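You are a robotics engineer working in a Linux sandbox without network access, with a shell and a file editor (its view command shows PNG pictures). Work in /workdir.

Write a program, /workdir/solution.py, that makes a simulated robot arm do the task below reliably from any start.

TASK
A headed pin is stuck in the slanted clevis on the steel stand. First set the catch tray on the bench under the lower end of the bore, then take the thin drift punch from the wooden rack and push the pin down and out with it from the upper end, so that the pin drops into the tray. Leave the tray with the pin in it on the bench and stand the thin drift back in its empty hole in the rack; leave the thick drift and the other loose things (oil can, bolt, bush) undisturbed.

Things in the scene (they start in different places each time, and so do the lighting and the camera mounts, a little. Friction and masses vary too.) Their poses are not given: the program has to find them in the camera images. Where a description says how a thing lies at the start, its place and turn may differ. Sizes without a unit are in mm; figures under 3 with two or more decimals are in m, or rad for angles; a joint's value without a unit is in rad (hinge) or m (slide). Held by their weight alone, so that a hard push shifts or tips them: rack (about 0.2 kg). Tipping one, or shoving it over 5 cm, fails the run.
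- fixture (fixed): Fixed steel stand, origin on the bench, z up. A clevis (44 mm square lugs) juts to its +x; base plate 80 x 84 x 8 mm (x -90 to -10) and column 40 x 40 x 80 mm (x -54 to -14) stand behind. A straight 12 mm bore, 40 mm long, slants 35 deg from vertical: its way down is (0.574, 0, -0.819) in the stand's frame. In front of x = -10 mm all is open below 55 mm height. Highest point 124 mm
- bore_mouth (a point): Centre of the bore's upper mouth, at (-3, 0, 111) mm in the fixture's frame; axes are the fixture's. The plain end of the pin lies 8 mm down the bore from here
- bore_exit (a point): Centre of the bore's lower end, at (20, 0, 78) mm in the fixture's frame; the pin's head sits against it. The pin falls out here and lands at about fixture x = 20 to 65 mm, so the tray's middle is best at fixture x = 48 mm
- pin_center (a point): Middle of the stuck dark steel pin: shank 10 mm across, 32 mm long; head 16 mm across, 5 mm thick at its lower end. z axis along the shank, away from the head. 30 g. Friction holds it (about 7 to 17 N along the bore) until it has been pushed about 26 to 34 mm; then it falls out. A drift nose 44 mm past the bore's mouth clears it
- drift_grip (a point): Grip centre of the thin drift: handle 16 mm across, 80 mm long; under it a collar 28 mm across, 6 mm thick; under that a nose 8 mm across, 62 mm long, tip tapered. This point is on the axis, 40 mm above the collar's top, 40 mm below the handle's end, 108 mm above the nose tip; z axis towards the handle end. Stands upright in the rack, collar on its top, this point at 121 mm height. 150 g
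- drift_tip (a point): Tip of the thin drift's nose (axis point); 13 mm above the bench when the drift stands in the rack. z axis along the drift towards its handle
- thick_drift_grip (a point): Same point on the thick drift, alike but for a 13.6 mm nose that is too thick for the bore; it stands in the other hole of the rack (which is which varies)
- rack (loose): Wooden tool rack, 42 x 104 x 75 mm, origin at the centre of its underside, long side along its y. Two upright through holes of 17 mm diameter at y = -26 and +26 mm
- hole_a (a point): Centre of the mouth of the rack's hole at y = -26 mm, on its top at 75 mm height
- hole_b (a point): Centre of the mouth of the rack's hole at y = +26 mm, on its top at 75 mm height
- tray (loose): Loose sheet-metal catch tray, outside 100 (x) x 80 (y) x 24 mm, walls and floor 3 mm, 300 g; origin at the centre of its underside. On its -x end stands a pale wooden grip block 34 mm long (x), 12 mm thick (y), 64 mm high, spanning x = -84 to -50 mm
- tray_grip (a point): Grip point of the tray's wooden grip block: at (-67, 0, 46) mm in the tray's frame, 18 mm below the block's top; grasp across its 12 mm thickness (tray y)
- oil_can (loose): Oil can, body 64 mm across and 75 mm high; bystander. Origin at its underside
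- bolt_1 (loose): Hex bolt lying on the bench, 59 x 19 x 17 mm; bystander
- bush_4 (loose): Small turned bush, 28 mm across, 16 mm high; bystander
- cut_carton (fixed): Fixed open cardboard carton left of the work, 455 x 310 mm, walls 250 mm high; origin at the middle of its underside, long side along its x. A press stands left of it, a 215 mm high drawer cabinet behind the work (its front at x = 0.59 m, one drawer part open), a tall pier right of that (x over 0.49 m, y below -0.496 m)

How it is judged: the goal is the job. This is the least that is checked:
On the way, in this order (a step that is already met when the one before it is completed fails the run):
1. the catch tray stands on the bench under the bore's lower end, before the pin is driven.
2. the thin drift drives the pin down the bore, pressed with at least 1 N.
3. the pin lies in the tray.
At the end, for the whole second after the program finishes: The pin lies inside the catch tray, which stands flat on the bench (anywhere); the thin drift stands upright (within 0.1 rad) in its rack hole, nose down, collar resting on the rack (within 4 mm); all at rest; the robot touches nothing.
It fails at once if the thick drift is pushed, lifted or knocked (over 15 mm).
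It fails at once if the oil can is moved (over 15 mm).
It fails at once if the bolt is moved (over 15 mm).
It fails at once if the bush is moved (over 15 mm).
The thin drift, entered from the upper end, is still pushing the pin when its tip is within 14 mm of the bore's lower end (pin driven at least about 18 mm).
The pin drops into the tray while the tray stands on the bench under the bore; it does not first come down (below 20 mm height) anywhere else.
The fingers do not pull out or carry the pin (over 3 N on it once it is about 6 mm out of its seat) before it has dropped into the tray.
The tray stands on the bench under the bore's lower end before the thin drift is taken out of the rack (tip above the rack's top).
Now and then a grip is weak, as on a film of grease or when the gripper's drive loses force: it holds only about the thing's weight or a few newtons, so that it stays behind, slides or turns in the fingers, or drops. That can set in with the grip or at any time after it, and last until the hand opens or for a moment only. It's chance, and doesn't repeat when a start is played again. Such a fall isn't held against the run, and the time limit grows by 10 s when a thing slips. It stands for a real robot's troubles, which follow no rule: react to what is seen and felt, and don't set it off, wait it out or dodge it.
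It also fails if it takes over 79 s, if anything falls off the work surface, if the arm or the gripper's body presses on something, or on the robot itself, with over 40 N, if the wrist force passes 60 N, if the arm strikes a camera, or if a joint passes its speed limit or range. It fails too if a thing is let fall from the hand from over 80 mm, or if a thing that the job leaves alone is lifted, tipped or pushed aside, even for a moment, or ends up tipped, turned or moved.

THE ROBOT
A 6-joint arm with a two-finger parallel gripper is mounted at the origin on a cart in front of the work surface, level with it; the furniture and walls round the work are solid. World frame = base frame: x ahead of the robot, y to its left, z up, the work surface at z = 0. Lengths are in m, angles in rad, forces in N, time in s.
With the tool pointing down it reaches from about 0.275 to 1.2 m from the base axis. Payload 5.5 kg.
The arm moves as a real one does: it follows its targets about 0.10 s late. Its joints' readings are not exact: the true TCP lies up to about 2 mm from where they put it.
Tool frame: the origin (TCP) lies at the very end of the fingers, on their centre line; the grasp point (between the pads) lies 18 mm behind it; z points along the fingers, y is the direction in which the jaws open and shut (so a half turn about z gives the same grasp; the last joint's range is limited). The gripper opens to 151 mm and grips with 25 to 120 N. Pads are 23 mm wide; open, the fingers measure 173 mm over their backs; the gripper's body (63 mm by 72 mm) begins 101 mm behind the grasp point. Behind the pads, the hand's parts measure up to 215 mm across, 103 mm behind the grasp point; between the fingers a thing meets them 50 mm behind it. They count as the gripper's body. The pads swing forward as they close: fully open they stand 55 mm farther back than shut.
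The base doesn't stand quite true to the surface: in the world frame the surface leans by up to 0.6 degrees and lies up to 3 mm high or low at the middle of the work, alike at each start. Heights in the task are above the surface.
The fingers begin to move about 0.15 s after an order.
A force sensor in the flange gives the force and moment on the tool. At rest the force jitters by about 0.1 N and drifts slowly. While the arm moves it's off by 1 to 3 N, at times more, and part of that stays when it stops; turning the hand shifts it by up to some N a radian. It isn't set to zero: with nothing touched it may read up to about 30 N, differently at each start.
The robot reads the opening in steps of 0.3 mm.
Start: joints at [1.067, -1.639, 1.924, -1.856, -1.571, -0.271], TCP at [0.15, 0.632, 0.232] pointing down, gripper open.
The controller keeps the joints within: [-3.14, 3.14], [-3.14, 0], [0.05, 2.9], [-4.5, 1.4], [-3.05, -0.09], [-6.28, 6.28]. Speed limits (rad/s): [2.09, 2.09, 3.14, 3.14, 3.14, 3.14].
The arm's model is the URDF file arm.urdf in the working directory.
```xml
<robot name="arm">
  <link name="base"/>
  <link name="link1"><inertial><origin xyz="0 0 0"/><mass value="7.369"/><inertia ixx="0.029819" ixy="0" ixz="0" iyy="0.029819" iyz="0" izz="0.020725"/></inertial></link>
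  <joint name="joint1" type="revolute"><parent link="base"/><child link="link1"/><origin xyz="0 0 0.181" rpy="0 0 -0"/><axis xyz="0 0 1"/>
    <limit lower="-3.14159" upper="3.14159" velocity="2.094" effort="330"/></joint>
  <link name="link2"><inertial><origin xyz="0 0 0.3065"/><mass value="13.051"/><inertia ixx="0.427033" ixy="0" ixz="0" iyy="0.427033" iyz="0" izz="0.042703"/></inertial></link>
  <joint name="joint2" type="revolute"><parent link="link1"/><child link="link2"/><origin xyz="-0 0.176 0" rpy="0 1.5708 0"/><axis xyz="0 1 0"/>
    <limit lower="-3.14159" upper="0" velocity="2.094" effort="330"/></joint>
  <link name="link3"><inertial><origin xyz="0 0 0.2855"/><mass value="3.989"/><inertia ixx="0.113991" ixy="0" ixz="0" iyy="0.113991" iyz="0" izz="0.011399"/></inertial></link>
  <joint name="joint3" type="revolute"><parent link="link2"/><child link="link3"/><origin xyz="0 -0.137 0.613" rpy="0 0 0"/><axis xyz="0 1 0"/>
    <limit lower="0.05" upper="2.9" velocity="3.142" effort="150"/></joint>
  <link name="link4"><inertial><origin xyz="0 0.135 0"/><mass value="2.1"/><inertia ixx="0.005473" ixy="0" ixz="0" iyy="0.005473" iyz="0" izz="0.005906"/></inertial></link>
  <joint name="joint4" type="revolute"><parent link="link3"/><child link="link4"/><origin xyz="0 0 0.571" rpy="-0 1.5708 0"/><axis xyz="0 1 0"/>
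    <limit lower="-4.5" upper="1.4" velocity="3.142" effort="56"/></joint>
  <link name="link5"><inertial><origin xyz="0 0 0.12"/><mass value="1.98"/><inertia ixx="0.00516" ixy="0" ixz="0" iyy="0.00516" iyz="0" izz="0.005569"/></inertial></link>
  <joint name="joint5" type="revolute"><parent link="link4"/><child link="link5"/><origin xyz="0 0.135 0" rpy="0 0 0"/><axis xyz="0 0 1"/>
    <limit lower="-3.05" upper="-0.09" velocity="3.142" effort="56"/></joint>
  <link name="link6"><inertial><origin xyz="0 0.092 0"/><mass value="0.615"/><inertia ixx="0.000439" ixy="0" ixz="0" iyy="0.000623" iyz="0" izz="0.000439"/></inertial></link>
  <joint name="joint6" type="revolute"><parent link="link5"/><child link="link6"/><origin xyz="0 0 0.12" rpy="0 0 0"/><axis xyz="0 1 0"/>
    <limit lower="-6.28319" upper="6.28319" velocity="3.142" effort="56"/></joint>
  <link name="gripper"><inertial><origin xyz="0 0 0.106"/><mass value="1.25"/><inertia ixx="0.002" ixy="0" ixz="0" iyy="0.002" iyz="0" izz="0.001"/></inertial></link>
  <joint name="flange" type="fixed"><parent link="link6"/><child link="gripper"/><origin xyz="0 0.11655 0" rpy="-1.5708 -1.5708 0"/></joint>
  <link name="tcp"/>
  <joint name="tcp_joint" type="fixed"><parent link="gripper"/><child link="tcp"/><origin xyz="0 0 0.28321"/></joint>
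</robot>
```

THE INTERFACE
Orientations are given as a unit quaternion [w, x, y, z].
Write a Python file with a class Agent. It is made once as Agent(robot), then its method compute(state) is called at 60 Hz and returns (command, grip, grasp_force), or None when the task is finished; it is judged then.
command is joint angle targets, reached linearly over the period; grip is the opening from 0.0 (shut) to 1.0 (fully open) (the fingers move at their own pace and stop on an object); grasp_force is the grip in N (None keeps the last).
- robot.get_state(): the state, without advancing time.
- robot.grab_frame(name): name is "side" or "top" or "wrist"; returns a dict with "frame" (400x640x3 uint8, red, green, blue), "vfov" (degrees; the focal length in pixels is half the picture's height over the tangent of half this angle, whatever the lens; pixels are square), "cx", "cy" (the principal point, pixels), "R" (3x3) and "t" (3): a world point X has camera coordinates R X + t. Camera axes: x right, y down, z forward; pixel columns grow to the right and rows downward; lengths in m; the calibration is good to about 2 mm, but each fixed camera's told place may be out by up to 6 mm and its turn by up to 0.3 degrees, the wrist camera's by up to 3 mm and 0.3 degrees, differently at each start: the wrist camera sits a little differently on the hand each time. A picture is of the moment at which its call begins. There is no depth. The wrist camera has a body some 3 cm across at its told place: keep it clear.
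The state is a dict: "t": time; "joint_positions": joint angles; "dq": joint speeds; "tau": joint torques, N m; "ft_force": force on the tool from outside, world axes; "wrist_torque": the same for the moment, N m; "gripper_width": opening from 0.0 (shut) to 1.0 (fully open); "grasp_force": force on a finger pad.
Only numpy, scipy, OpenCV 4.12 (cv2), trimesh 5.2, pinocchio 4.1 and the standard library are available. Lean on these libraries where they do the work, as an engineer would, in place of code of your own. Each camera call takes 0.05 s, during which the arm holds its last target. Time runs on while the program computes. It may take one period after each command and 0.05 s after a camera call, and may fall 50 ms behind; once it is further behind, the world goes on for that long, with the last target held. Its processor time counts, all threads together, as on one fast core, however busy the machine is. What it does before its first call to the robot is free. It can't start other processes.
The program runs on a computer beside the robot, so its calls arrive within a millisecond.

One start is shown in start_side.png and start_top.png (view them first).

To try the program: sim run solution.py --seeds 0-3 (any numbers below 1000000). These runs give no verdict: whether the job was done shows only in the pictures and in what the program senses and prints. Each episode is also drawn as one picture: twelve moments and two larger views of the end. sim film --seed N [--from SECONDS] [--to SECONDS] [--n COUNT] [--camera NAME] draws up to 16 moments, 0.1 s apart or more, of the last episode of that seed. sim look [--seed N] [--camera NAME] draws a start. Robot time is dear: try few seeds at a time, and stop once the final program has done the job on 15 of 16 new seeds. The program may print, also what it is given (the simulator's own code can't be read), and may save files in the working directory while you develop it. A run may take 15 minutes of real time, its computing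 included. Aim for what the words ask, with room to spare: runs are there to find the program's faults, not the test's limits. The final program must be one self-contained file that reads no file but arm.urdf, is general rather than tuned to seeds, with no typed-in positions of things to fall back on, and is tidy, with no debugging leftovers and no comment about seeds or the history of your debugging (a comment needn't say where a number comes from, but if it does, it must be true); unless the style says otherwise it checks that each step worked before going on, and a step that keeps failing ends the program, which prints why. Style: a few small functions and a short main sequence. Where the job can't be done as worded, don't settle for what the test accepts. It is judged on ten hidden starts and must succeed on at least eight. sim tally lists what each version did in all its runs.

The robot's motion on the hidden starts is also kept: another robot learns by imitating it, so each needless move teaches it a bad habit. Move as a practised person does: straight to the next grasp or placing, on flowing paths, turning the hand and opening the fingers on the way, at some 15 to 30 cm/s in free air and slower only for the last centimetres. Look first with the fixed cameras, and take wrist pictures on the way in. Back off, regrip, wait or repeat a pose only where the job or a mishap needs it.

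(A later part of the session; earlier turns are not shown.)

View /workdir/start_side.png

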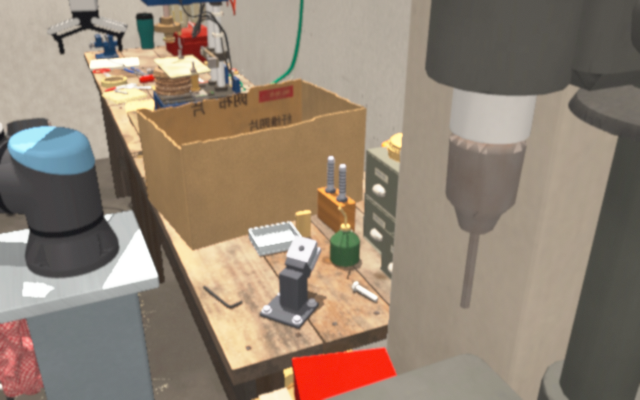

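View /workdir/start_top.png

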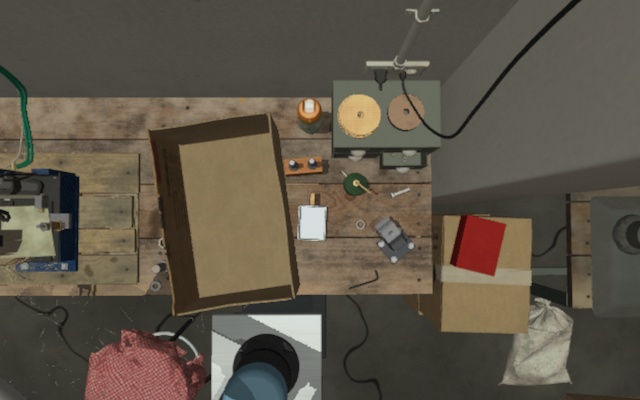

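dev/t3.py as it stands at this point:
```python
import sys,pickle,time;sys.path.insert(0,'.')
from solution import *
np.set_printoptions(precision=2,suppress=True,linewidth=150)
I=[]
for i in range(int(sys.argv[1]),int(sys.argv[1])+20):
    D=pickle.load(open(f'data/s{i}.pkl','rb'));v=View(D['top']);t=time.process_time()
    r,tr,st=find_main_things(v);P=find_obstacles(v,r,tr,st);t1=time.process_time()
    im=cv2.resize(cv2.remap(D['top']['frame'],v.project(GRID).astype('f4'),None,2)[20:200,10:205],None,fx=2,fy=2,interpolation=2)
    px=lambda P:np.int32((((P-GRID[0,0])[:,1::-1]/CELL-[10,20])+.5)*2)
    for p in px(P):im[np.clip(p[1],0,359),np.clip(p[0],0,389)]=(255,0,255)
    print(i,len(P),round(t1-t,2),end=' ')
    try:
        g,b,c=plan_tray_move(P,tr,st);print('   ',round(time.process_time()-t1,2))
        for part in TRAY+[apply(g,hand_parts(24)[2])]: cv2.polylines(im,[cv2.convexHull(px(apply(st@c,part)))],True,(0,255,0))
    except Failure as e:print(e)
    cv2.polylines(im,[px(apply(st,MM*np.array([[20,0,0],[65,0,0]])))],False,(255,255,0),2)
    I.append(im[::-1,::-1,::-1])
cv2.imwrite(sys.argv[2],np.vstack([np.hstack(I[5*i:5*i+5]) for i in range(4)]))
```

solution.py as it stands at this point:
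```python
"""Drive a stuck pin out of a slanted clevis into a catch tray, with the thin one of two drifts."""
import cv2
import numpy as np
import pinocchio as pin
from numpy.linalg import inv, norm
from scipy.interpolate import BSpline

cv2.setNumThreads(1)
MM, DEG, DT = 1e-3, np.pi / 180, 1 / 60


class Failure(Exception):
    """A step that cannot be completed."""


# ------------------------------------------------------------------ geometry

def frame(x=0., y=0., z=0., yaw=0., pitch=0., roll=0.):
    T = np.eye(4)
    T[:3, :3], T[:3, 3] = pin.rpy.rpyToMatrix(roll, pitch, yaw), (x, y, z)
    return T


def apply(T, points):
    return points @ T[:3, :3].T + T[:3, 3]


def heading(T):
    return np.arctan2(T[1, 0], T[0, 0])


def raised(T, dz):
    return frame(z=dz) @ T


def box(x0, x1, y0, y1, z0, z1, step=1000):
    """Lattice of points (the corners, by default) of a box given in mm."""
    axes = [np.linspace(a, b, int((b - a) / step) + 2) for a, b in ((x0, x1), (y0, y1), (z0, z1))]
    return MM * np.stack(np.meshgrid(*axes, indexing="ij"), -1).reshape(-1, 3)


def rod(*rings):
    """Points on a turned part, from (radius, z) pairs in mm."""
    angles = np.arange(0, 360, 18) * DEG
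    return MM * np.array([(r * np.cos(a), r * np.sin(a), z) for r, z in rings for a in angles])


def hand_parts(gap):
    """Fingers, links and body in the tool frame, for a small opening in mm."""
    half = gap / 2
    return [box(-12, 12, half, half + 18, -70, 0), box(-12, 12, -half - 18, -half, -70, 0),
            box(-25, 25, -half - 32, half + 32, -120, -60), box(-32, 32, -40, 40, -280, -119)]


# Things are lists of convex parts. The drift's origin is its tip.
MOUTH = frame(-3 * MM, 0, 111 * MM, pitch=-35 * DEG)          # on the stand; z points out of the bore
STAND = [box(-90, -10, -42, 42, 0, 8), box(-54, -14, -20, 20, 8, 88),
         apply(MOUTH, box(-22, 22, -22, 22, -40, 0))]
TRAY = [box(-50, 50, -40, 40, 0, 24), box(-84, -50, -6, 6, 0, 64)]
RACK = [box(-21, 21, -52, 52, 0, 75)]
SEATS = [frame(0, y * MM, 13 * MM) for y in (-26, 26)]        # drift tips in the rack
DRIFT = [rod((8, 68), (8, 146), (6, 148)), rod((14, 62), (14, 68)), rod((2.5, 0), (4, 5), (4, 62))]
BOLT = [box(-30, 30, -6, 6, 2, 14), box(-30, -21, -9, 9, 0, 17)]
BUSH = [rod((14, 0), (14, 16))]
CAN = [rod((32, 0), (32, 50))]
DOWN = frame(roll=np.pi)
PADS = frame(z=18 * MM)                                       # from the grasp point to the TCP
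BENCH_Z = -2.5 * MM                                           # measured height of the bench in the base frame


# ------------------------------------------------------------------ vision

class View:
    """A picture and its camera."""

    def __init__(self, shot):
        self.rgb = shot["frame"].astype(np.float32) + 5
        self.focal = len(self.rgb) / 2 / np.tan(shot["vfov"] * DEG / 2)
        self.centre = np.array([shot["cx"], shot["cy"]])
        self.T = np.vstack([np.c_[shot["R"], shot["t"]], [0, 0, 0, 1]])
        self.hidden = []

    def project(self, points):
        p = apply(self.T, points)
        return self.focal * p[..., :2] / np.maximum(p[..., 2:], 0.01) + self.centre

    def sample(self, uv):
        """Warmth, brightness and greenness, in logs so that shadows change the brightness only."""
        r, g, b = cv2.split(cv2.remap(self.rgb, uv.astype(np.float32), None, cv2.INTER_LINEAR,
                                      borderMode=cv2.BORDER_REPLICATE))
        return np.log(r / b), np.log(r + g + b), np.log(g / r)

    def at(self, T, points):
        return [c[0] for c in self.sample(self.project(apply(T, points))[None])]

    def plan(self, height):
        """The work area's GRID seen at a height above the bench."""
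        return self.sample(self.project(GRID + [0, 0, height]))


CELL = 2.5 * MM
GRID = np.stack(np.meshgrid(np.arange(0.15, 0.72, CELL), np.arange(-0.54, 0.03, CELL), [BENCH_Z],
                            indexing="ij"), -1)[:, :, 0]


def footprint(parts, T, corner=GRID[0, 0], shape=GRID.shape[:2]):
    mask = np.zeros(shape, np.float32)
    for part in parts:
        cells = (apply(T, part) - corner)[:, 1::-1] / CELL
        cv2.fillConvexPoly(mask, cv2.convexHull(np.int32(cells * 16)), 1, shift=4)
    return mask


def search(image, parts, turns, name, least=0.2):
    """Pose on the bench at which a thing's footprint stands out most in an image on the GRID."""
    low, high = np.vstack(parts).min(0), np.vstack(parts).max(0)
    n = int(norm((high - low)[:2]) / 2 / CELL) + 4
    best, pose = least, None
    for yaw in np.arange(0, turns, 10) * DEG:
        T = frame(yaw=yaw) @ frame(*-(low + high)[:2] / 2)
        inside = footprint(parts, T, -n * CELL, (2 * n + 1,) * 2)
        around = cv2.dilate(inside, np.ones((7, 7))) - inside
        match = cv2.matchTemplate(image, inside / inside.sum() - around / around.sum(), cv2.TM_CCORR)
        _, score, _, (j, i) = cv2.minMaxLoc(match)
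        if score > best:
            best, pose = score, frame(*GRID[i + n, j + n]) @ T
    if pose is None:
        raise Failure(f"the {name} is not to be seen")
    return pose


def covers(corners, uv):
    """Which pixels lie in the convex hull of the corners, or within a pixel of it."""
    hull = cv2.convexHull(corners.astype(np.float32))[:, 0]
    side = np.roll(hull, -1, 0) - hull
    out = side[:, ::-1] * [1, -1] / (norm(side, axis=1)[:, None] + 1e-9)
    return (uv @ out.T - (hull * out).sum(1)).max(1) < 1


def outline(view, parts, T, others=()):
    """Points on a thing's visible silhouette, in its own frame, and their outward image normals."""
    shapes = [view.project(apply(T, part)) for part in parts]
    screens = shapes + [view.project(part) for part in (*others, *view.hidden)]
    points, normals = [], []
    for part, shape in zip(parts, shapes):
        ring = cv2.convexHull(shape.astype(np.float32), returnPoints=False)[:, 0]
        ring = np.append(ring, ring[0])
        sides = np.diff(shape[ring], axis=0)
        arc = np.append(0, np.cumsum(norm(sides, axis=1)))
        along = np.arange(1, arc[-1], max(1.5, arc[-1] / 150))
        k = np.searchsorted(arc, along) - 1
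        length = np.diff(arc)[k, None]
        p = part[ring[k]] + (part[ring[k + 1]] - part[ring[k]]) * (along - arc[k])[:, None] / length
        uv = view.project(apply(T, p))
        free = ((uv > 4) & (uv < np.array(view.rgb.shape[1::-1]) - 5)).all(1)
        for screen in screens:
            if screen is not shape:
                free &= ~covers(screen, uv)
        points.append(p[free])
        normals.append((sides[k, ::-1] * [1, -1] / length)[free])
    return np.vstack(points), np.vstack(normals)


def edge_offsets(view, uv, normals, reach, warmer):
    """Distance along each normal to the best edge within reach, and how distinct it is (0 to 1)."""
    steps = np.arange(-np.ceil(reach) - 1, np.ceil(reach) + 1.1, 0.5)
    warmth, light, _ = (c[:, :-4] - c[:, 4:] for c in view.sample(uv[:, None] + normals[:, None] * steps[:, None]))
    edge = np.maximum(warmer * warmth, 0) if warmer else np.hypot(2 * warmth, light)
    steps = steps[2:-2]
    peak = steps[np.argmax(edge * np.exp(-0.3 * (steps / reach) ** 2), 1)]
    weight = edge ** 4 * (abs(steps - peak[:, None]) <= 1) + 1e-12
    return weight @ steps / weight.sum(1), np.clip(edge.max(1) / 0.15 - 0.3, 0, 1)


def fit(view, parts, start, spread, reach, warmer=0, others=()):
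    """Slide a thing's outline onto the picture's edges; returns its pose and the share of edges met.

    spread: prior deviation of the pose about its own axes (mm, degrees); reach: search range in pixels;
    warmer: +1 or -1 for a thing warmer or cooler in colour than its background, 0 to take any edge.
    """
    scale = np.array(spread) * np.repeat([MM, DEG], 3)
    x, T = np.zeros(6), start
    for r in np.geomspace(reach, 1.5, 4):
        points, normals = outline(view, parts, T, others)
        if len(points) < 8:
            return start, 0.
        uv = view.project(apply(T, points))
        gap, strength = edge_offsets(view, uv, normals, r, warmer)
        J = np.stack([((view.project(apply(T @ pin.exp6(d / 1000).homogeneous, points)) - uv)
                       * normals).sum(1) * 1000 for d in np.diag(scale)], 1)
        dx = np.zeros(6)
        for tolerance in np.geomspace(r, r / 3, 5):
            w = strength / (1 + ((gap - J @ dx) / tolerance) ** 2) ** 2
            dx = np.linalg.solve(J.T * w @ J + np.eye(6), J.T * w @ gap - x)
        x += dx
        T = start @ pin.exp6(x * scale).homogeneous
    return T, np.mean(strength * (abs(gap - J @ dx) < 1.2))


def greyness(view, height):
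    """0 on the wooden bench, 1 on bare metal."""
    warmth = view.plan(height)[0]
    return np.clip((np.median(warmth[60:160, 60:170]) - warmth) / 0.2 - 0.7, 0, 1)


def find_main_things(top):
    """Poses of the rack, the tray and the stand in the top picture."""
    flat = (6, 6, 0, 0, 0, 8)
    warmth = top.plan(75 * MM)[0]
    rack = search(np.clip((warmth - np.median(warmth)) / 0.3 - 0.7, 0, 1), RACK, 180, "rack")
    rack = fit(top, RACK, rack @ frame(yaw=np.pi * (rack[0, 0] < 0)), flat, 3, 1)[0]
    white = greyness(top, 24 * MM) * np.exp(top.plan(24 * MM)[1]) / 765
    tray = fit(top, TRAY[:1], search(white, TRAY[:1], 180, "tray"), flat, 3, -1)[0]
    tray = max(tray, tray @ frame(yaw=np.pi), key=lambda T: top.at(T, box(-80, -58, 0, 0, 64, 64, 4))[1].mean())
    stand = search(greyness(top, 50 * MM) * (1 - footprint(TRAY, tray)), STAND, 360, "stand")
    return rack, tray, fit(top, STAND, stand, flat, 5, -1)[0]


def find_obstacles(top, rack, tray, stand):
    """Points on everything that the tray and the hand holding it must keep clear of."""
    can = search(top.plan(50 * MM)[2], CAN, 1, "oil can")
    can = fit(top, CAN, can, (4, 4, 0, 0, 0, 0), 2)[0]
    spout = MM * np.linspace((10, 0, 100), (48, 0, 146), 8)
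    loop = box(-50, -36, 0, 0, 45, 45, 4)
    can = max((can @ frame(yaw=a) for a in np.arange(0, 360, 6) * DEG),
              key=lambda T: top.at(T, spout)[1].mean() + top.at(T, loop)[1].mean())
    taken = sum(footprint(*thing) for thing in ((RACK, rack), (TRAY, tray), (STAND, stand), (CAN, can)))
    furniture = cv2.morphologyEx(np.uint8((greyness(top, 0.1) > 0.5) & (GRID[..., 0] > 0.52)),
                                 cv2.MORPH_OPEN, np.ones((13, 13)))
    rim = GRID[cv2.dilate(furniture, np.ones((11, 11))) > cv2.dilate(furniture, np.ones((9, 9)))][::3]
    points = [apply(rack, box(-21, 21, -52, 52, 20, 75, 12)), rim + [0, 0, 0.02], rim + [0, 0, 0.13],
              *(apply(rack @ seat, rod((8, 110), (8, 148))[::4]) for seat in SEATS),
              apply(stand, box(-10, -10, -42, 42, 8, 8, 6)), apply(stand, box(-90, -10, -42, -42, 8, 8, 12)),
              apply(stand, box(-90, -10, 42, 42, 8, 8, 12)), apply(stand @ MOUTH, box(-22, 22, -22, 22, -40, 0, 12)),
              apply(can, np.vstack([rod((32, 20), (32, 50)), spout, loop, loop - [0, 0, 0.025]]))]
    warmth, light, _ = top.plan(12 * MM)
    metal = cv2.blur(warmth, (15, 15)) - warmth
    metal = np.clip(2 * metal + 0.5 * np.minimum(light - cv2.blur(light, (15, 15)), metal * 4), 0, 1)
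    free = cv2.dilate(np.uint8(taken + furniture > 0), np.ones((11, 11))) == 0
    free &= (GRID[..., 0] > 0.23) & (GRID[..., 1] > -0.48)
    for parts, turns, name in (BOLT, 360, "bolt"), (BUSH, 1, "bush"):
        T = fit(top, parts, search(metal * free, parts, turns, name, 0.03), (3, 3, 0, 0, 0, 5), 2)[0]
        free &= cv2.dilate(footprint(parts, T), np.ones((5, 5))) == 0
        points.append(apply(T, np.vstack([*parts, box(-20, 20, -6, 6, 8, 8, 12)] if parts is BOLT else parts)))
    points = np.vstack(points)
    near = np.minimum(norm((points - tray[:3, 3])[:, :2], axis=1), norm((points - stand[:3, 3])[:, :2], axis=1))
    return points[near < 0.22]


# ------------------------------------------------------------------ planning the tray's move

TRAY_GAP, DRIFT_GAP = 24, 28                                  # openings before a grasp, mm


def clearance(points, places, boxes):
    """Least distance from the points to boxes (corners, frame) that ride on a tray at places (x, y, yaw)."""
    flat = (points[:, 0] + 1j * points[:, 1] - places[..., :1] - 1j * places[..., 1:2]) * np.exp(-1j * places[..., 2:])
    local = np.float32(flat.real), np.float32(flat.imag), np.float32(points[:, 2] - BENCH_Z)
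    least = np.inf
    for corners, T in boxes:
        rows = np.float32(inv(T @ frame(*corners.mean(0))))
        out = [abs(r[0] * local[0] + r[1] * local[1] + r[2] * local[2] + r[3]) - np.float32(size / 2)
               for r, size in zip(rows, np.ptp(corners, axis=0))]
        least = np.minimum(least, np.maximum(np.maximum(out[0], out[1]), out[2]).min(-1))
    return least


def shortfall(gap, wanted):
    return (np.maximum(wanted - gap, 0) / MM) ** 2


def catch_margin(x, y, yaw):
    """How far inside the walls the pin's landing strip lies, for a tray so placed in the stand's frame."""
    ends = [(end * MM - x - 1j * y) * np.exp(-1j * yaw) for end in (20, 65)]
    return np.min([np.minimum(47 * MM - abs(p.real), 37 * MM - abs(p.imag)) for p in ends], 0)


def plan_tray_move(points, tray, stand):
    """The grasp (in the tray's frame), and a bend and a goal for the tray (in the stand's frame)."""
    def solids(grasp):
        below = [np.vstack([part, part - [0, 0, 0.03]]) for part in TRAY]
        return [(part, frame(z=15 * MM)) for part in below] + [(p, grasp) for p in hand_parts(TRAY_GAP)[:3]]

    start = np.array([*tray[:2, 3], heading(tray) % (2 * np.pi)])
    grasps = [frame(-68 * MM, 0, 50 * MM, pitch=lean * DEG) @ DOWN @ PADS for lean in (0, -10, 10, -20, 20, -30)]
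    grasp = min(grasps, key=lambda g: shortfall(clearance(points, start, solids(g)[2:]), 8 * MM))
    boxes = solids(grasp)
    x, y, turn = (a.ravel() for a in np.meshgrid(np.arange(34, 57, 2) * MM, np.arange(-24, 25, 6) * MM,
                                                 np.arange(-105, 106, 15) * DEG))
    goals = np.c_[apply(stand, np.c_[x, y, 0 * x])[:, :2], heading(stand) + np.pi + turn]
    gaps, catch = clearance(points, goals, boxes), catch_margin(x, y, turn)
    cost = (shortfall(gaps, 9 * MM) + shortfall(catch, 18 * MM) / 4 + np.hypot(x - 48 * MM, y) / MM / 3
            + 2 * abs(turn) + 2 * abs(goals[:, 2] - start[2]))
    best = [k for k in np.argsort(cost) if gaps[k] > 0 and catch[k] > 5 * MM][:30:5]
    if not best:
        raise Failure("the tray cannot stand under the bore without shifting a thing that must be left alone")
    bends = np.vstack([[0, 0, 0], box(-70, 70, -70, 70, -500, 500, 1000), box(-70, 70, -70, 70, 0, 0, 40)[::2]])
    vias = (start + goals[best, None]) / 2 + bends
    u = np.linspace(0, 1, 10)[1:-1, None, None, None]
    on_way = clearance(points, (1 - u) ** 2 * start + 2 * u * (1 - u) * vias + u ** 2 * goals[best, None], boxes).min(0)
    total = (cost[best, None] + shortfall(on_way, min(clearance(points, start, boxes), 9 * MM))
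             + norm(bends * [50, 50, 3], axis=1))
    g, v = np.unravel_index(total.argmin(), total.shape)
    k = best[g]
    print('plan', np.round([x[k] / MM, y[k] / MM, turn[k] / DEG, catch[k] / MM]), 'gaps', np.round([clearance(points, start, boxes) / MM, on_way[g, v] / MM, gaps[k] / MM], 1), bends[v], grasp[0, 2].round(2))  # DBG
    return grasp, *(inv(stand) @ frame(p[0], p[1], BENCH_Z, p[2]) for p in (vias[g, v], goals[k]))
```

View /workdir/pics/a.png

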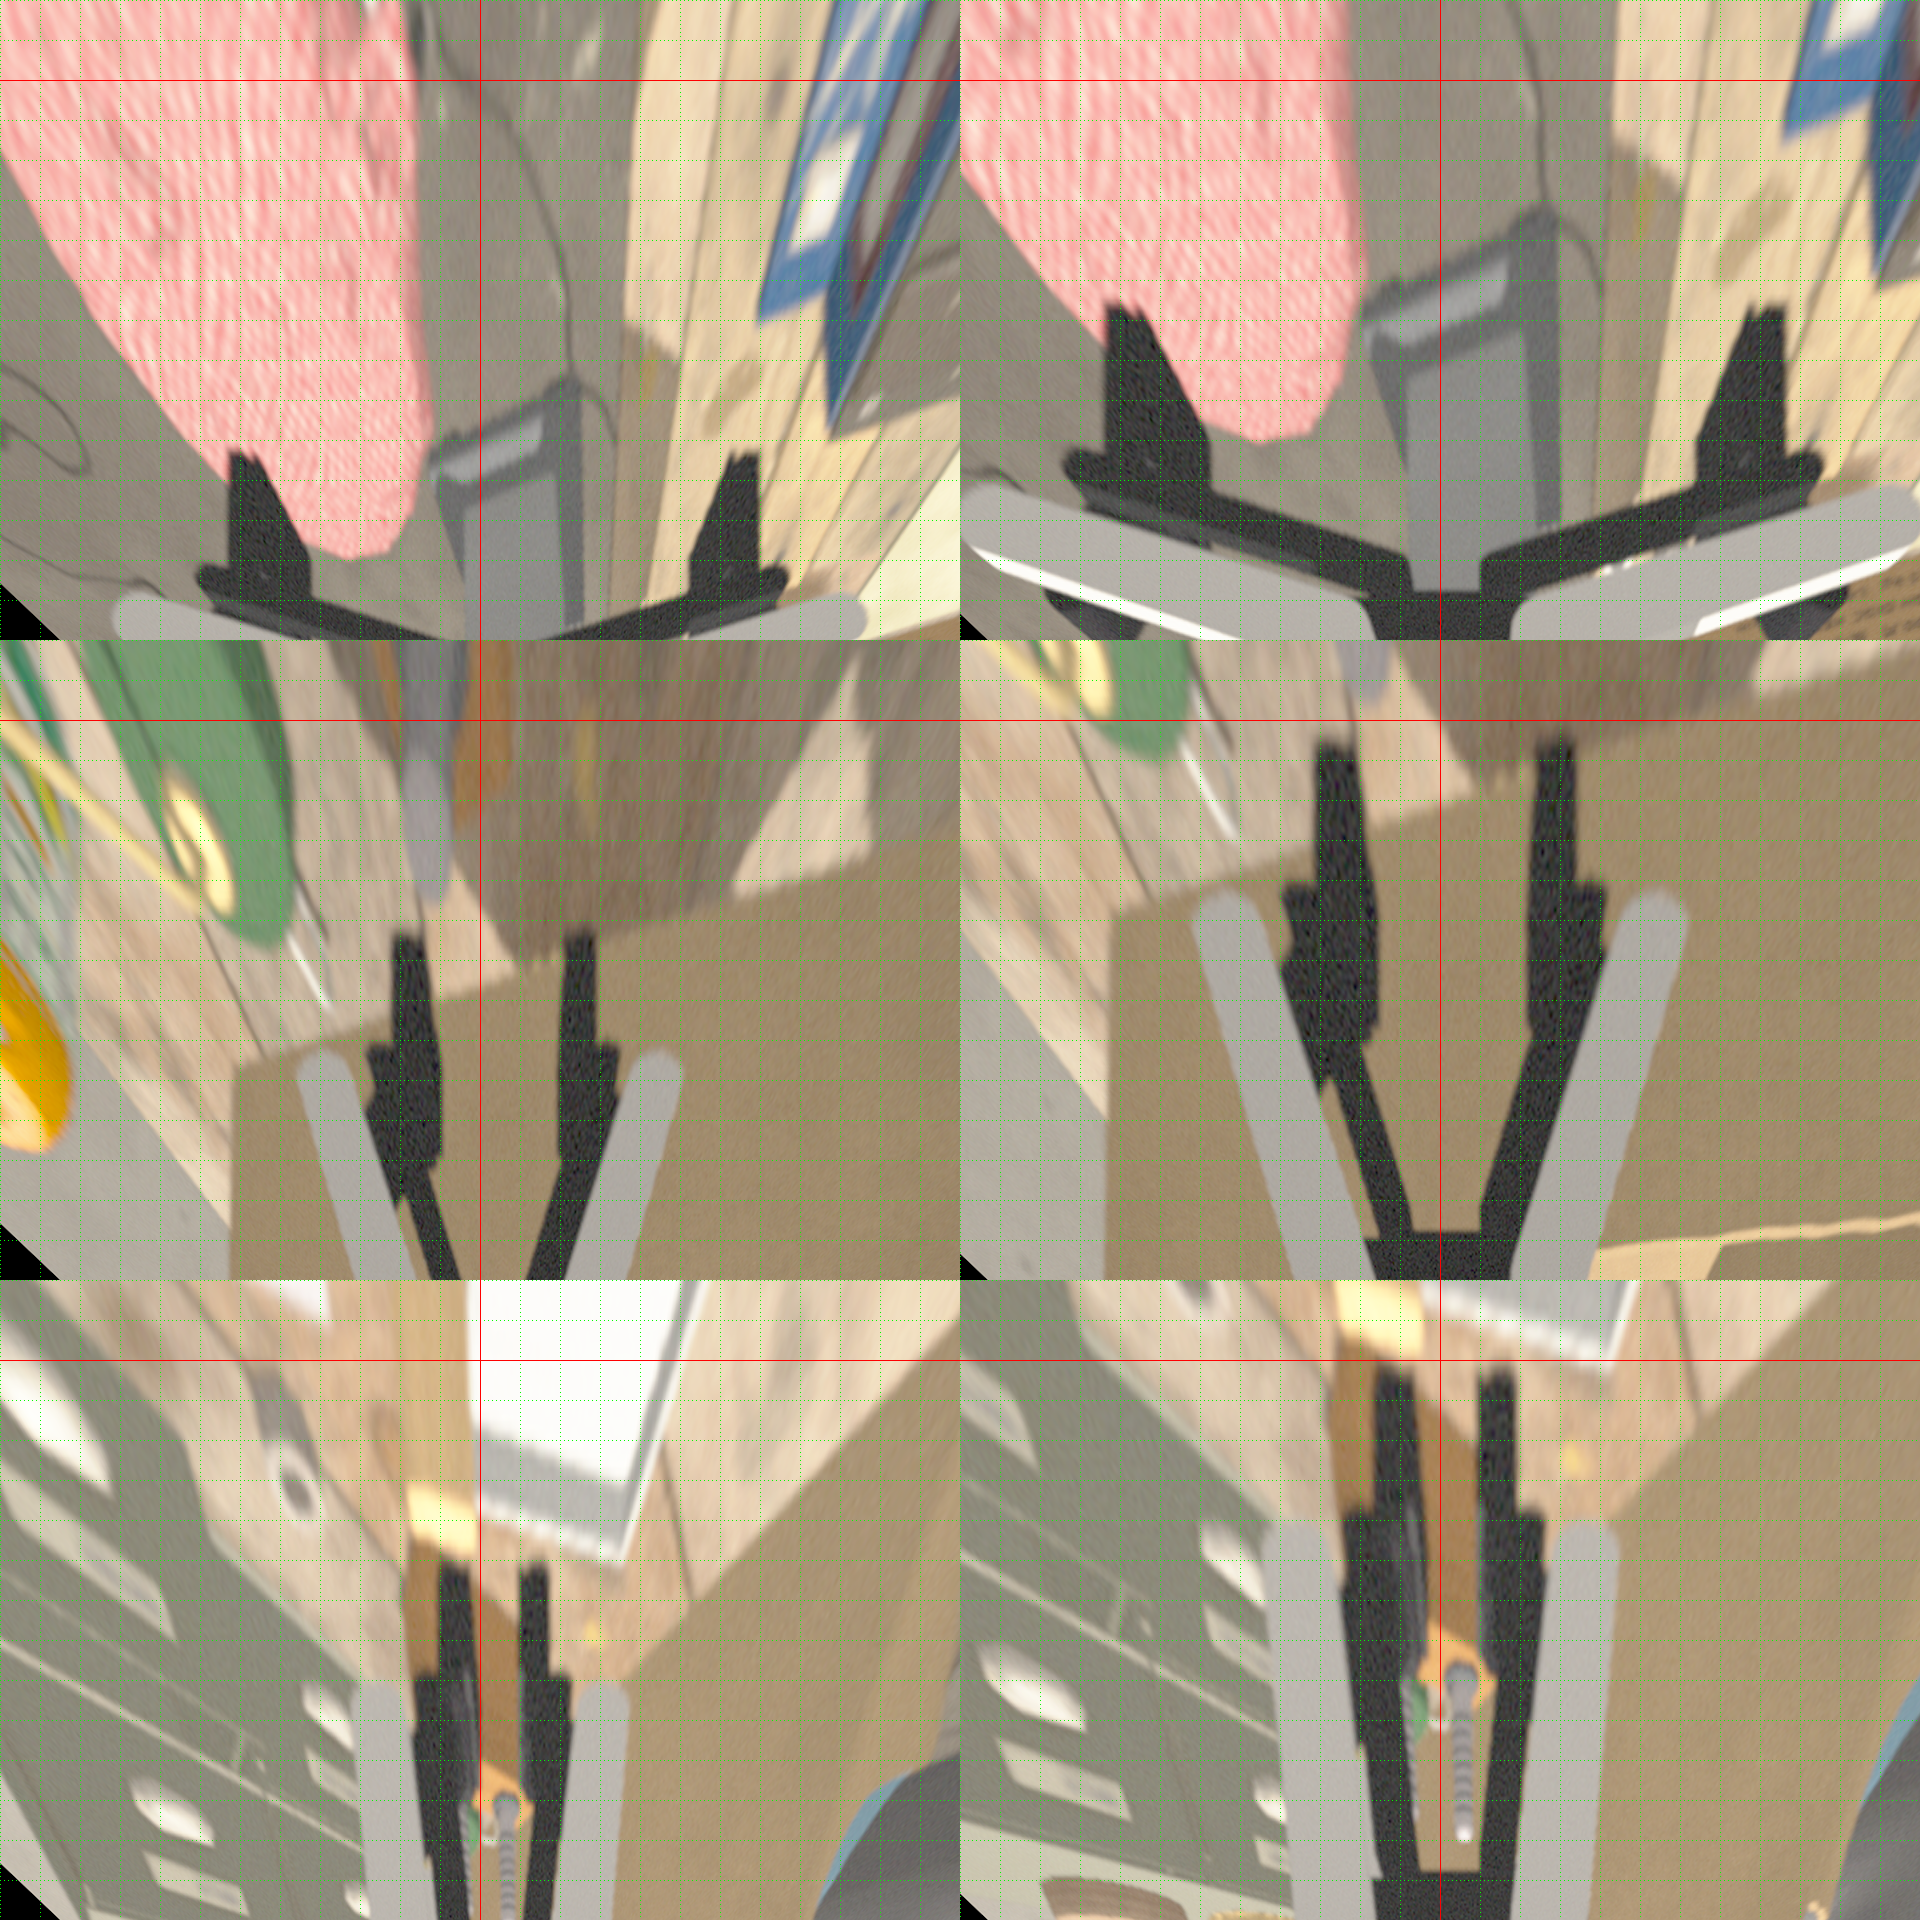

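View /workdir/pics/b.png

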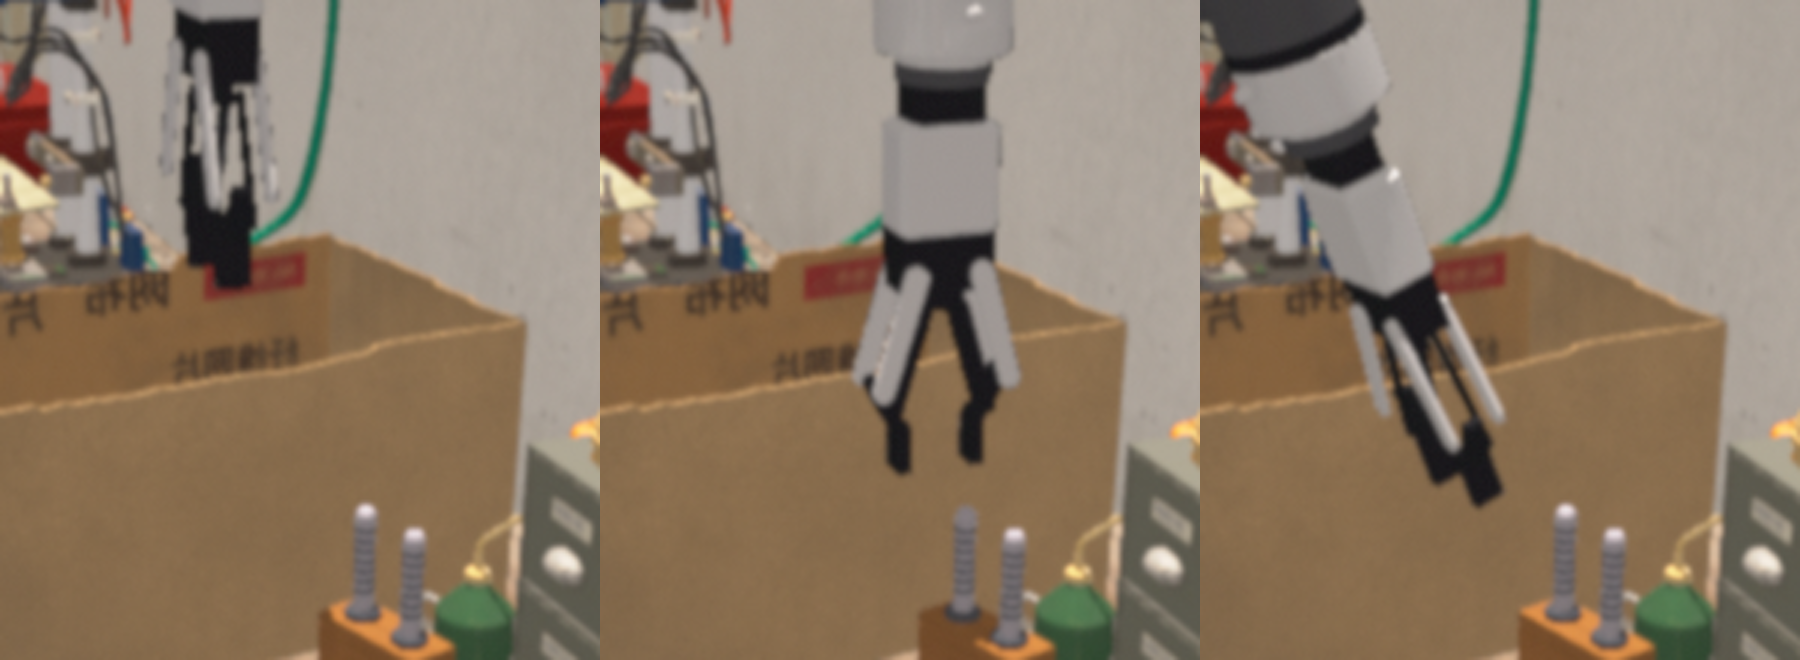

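```bash
cd /workdir; python3 - <<'E'
s=open('solution.py').read()
s=s.replace('''    can = search(top.plan(50 * MM)[2], CAN, 1, "oil can")
''','''    can = search(top.plan(50 * MM)[2], CAN, 1, "oil can", 0.05)
''')
open('solution.py','w').write(s)
E
python3 dev/t3.py 0 pics/a.png | tail -6;python3 dev/t3.py 20 pics/b.png | grep -v '^   '
```

View /workdir/pics/a.png

View /workdir/pics/b.png

```text
17 689 0.26 plan [50.  0.  0. 17.] gaps [15.6 14.1 10. ] [0. 0. 0.] 0.0
    0.38
18 693 0.21 plan [48.  6.  0. 19.] gaps [1.1 2.6 7.3] [0. 0. 0.] 0.0
    0.26
19 635 0.15 plan [46.  6. 90. 11.] gaps [24.8  6.5 10.1] [-0.04  0.07  0.  ] 0.0
    0.35
20 659 0.16 plan [50.  0.  0. 17.] gaps [51.9 12.2 10. ] [0. 0. 0.] 0.0
21 643 0.15 plan [50.  0.  0. 17.] gaps [46.1 10.6 10. ] [0. 0. 0.] 0.0
22 677 0.15 plan [50.  0.  0. 17.] gaps [41.8 11.3 10. ] [0. 0. 0.] 0.0
23 645 0.16 plan [50.  0.  0. 17.] gaps [33.7  9.9 10. ] [0. 0. 0.] 0.0
24 692 0.15 plan [42.  6. 90. 14.] gaps [20.8 11.6 12. ] [0.04 0.   0.  ] 0.0
25 687 0.21 plan [50.  0.  0. 17.] gaps [ 9.3 12.4 10. ] [0. 0. 0.] 0.0
26 659 0.24 plan [50.  0.  0. 17.] gaps [18.6 11.4 10. ] [0.   0.04 0.  ] 0.0
27 673 0.18 plan [50.  0.  0. 17.] gaps [17.  10.9 10. ] [0. 0. 0.] 0.0
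28 659 0.17 plan [50.  0.  0. 17.] gaps [14.7 17.  10. ] [0. 0. 0.] 0.0
29 717 0.19 plan [50.  0.  0. 17.] gaps [28.3 15.6 10. ] [0. 0. 0.] 0.0
30 675 0.17 plan [50.  0.  0. 17.] gaps [14.9 10.6 10. ] [0. 0. 0.] 0.0
31 739 0.18 plan [50.  0.  0. 17.] gaps [13.4  9.7 10. ] [0. 0. 0.] 0.0
32 673 0.17 plan [48.  0.  0. 19.] gaps [17.   8.3  8. ] [-0.04  0.04  0.  ] 0.0
33 671 0.16 plan [50.  0.  0. 17.] gaps [17. 17. 10.] [0. 0. 0.] 0.0
34 659 0.16 plan [50.  0.  0. 17.] gaps [ 9.7  8.2 10. ] [0.   0.04 0.  ] 0.0
35 659 0.16 plan [50.  0.  0. 17.] gaps [18.3  9.3 10. ] [0. 0. 0.] 0.0
36 715 0.21 plan [50. 18.  0. 17.] gaps [18.6  8.  10. ] [-0.07  0.04  0.  ] 0.0
37 675 0.16 plan [50.  0.  0. 17.] gaps [42.5 15.2 10. ] [0. 0. 0.] 0.0
38 709 0.15 plan [50.  0.  0. 17.] gaps [17.  10.1 10. ] [-0.04  0.04  0.  ] 0.0
39 764 0.19 plan [50. 12.  0. 17.] gaps [17.  10.3 10. ] [0. 0. 0.] 0.0
```

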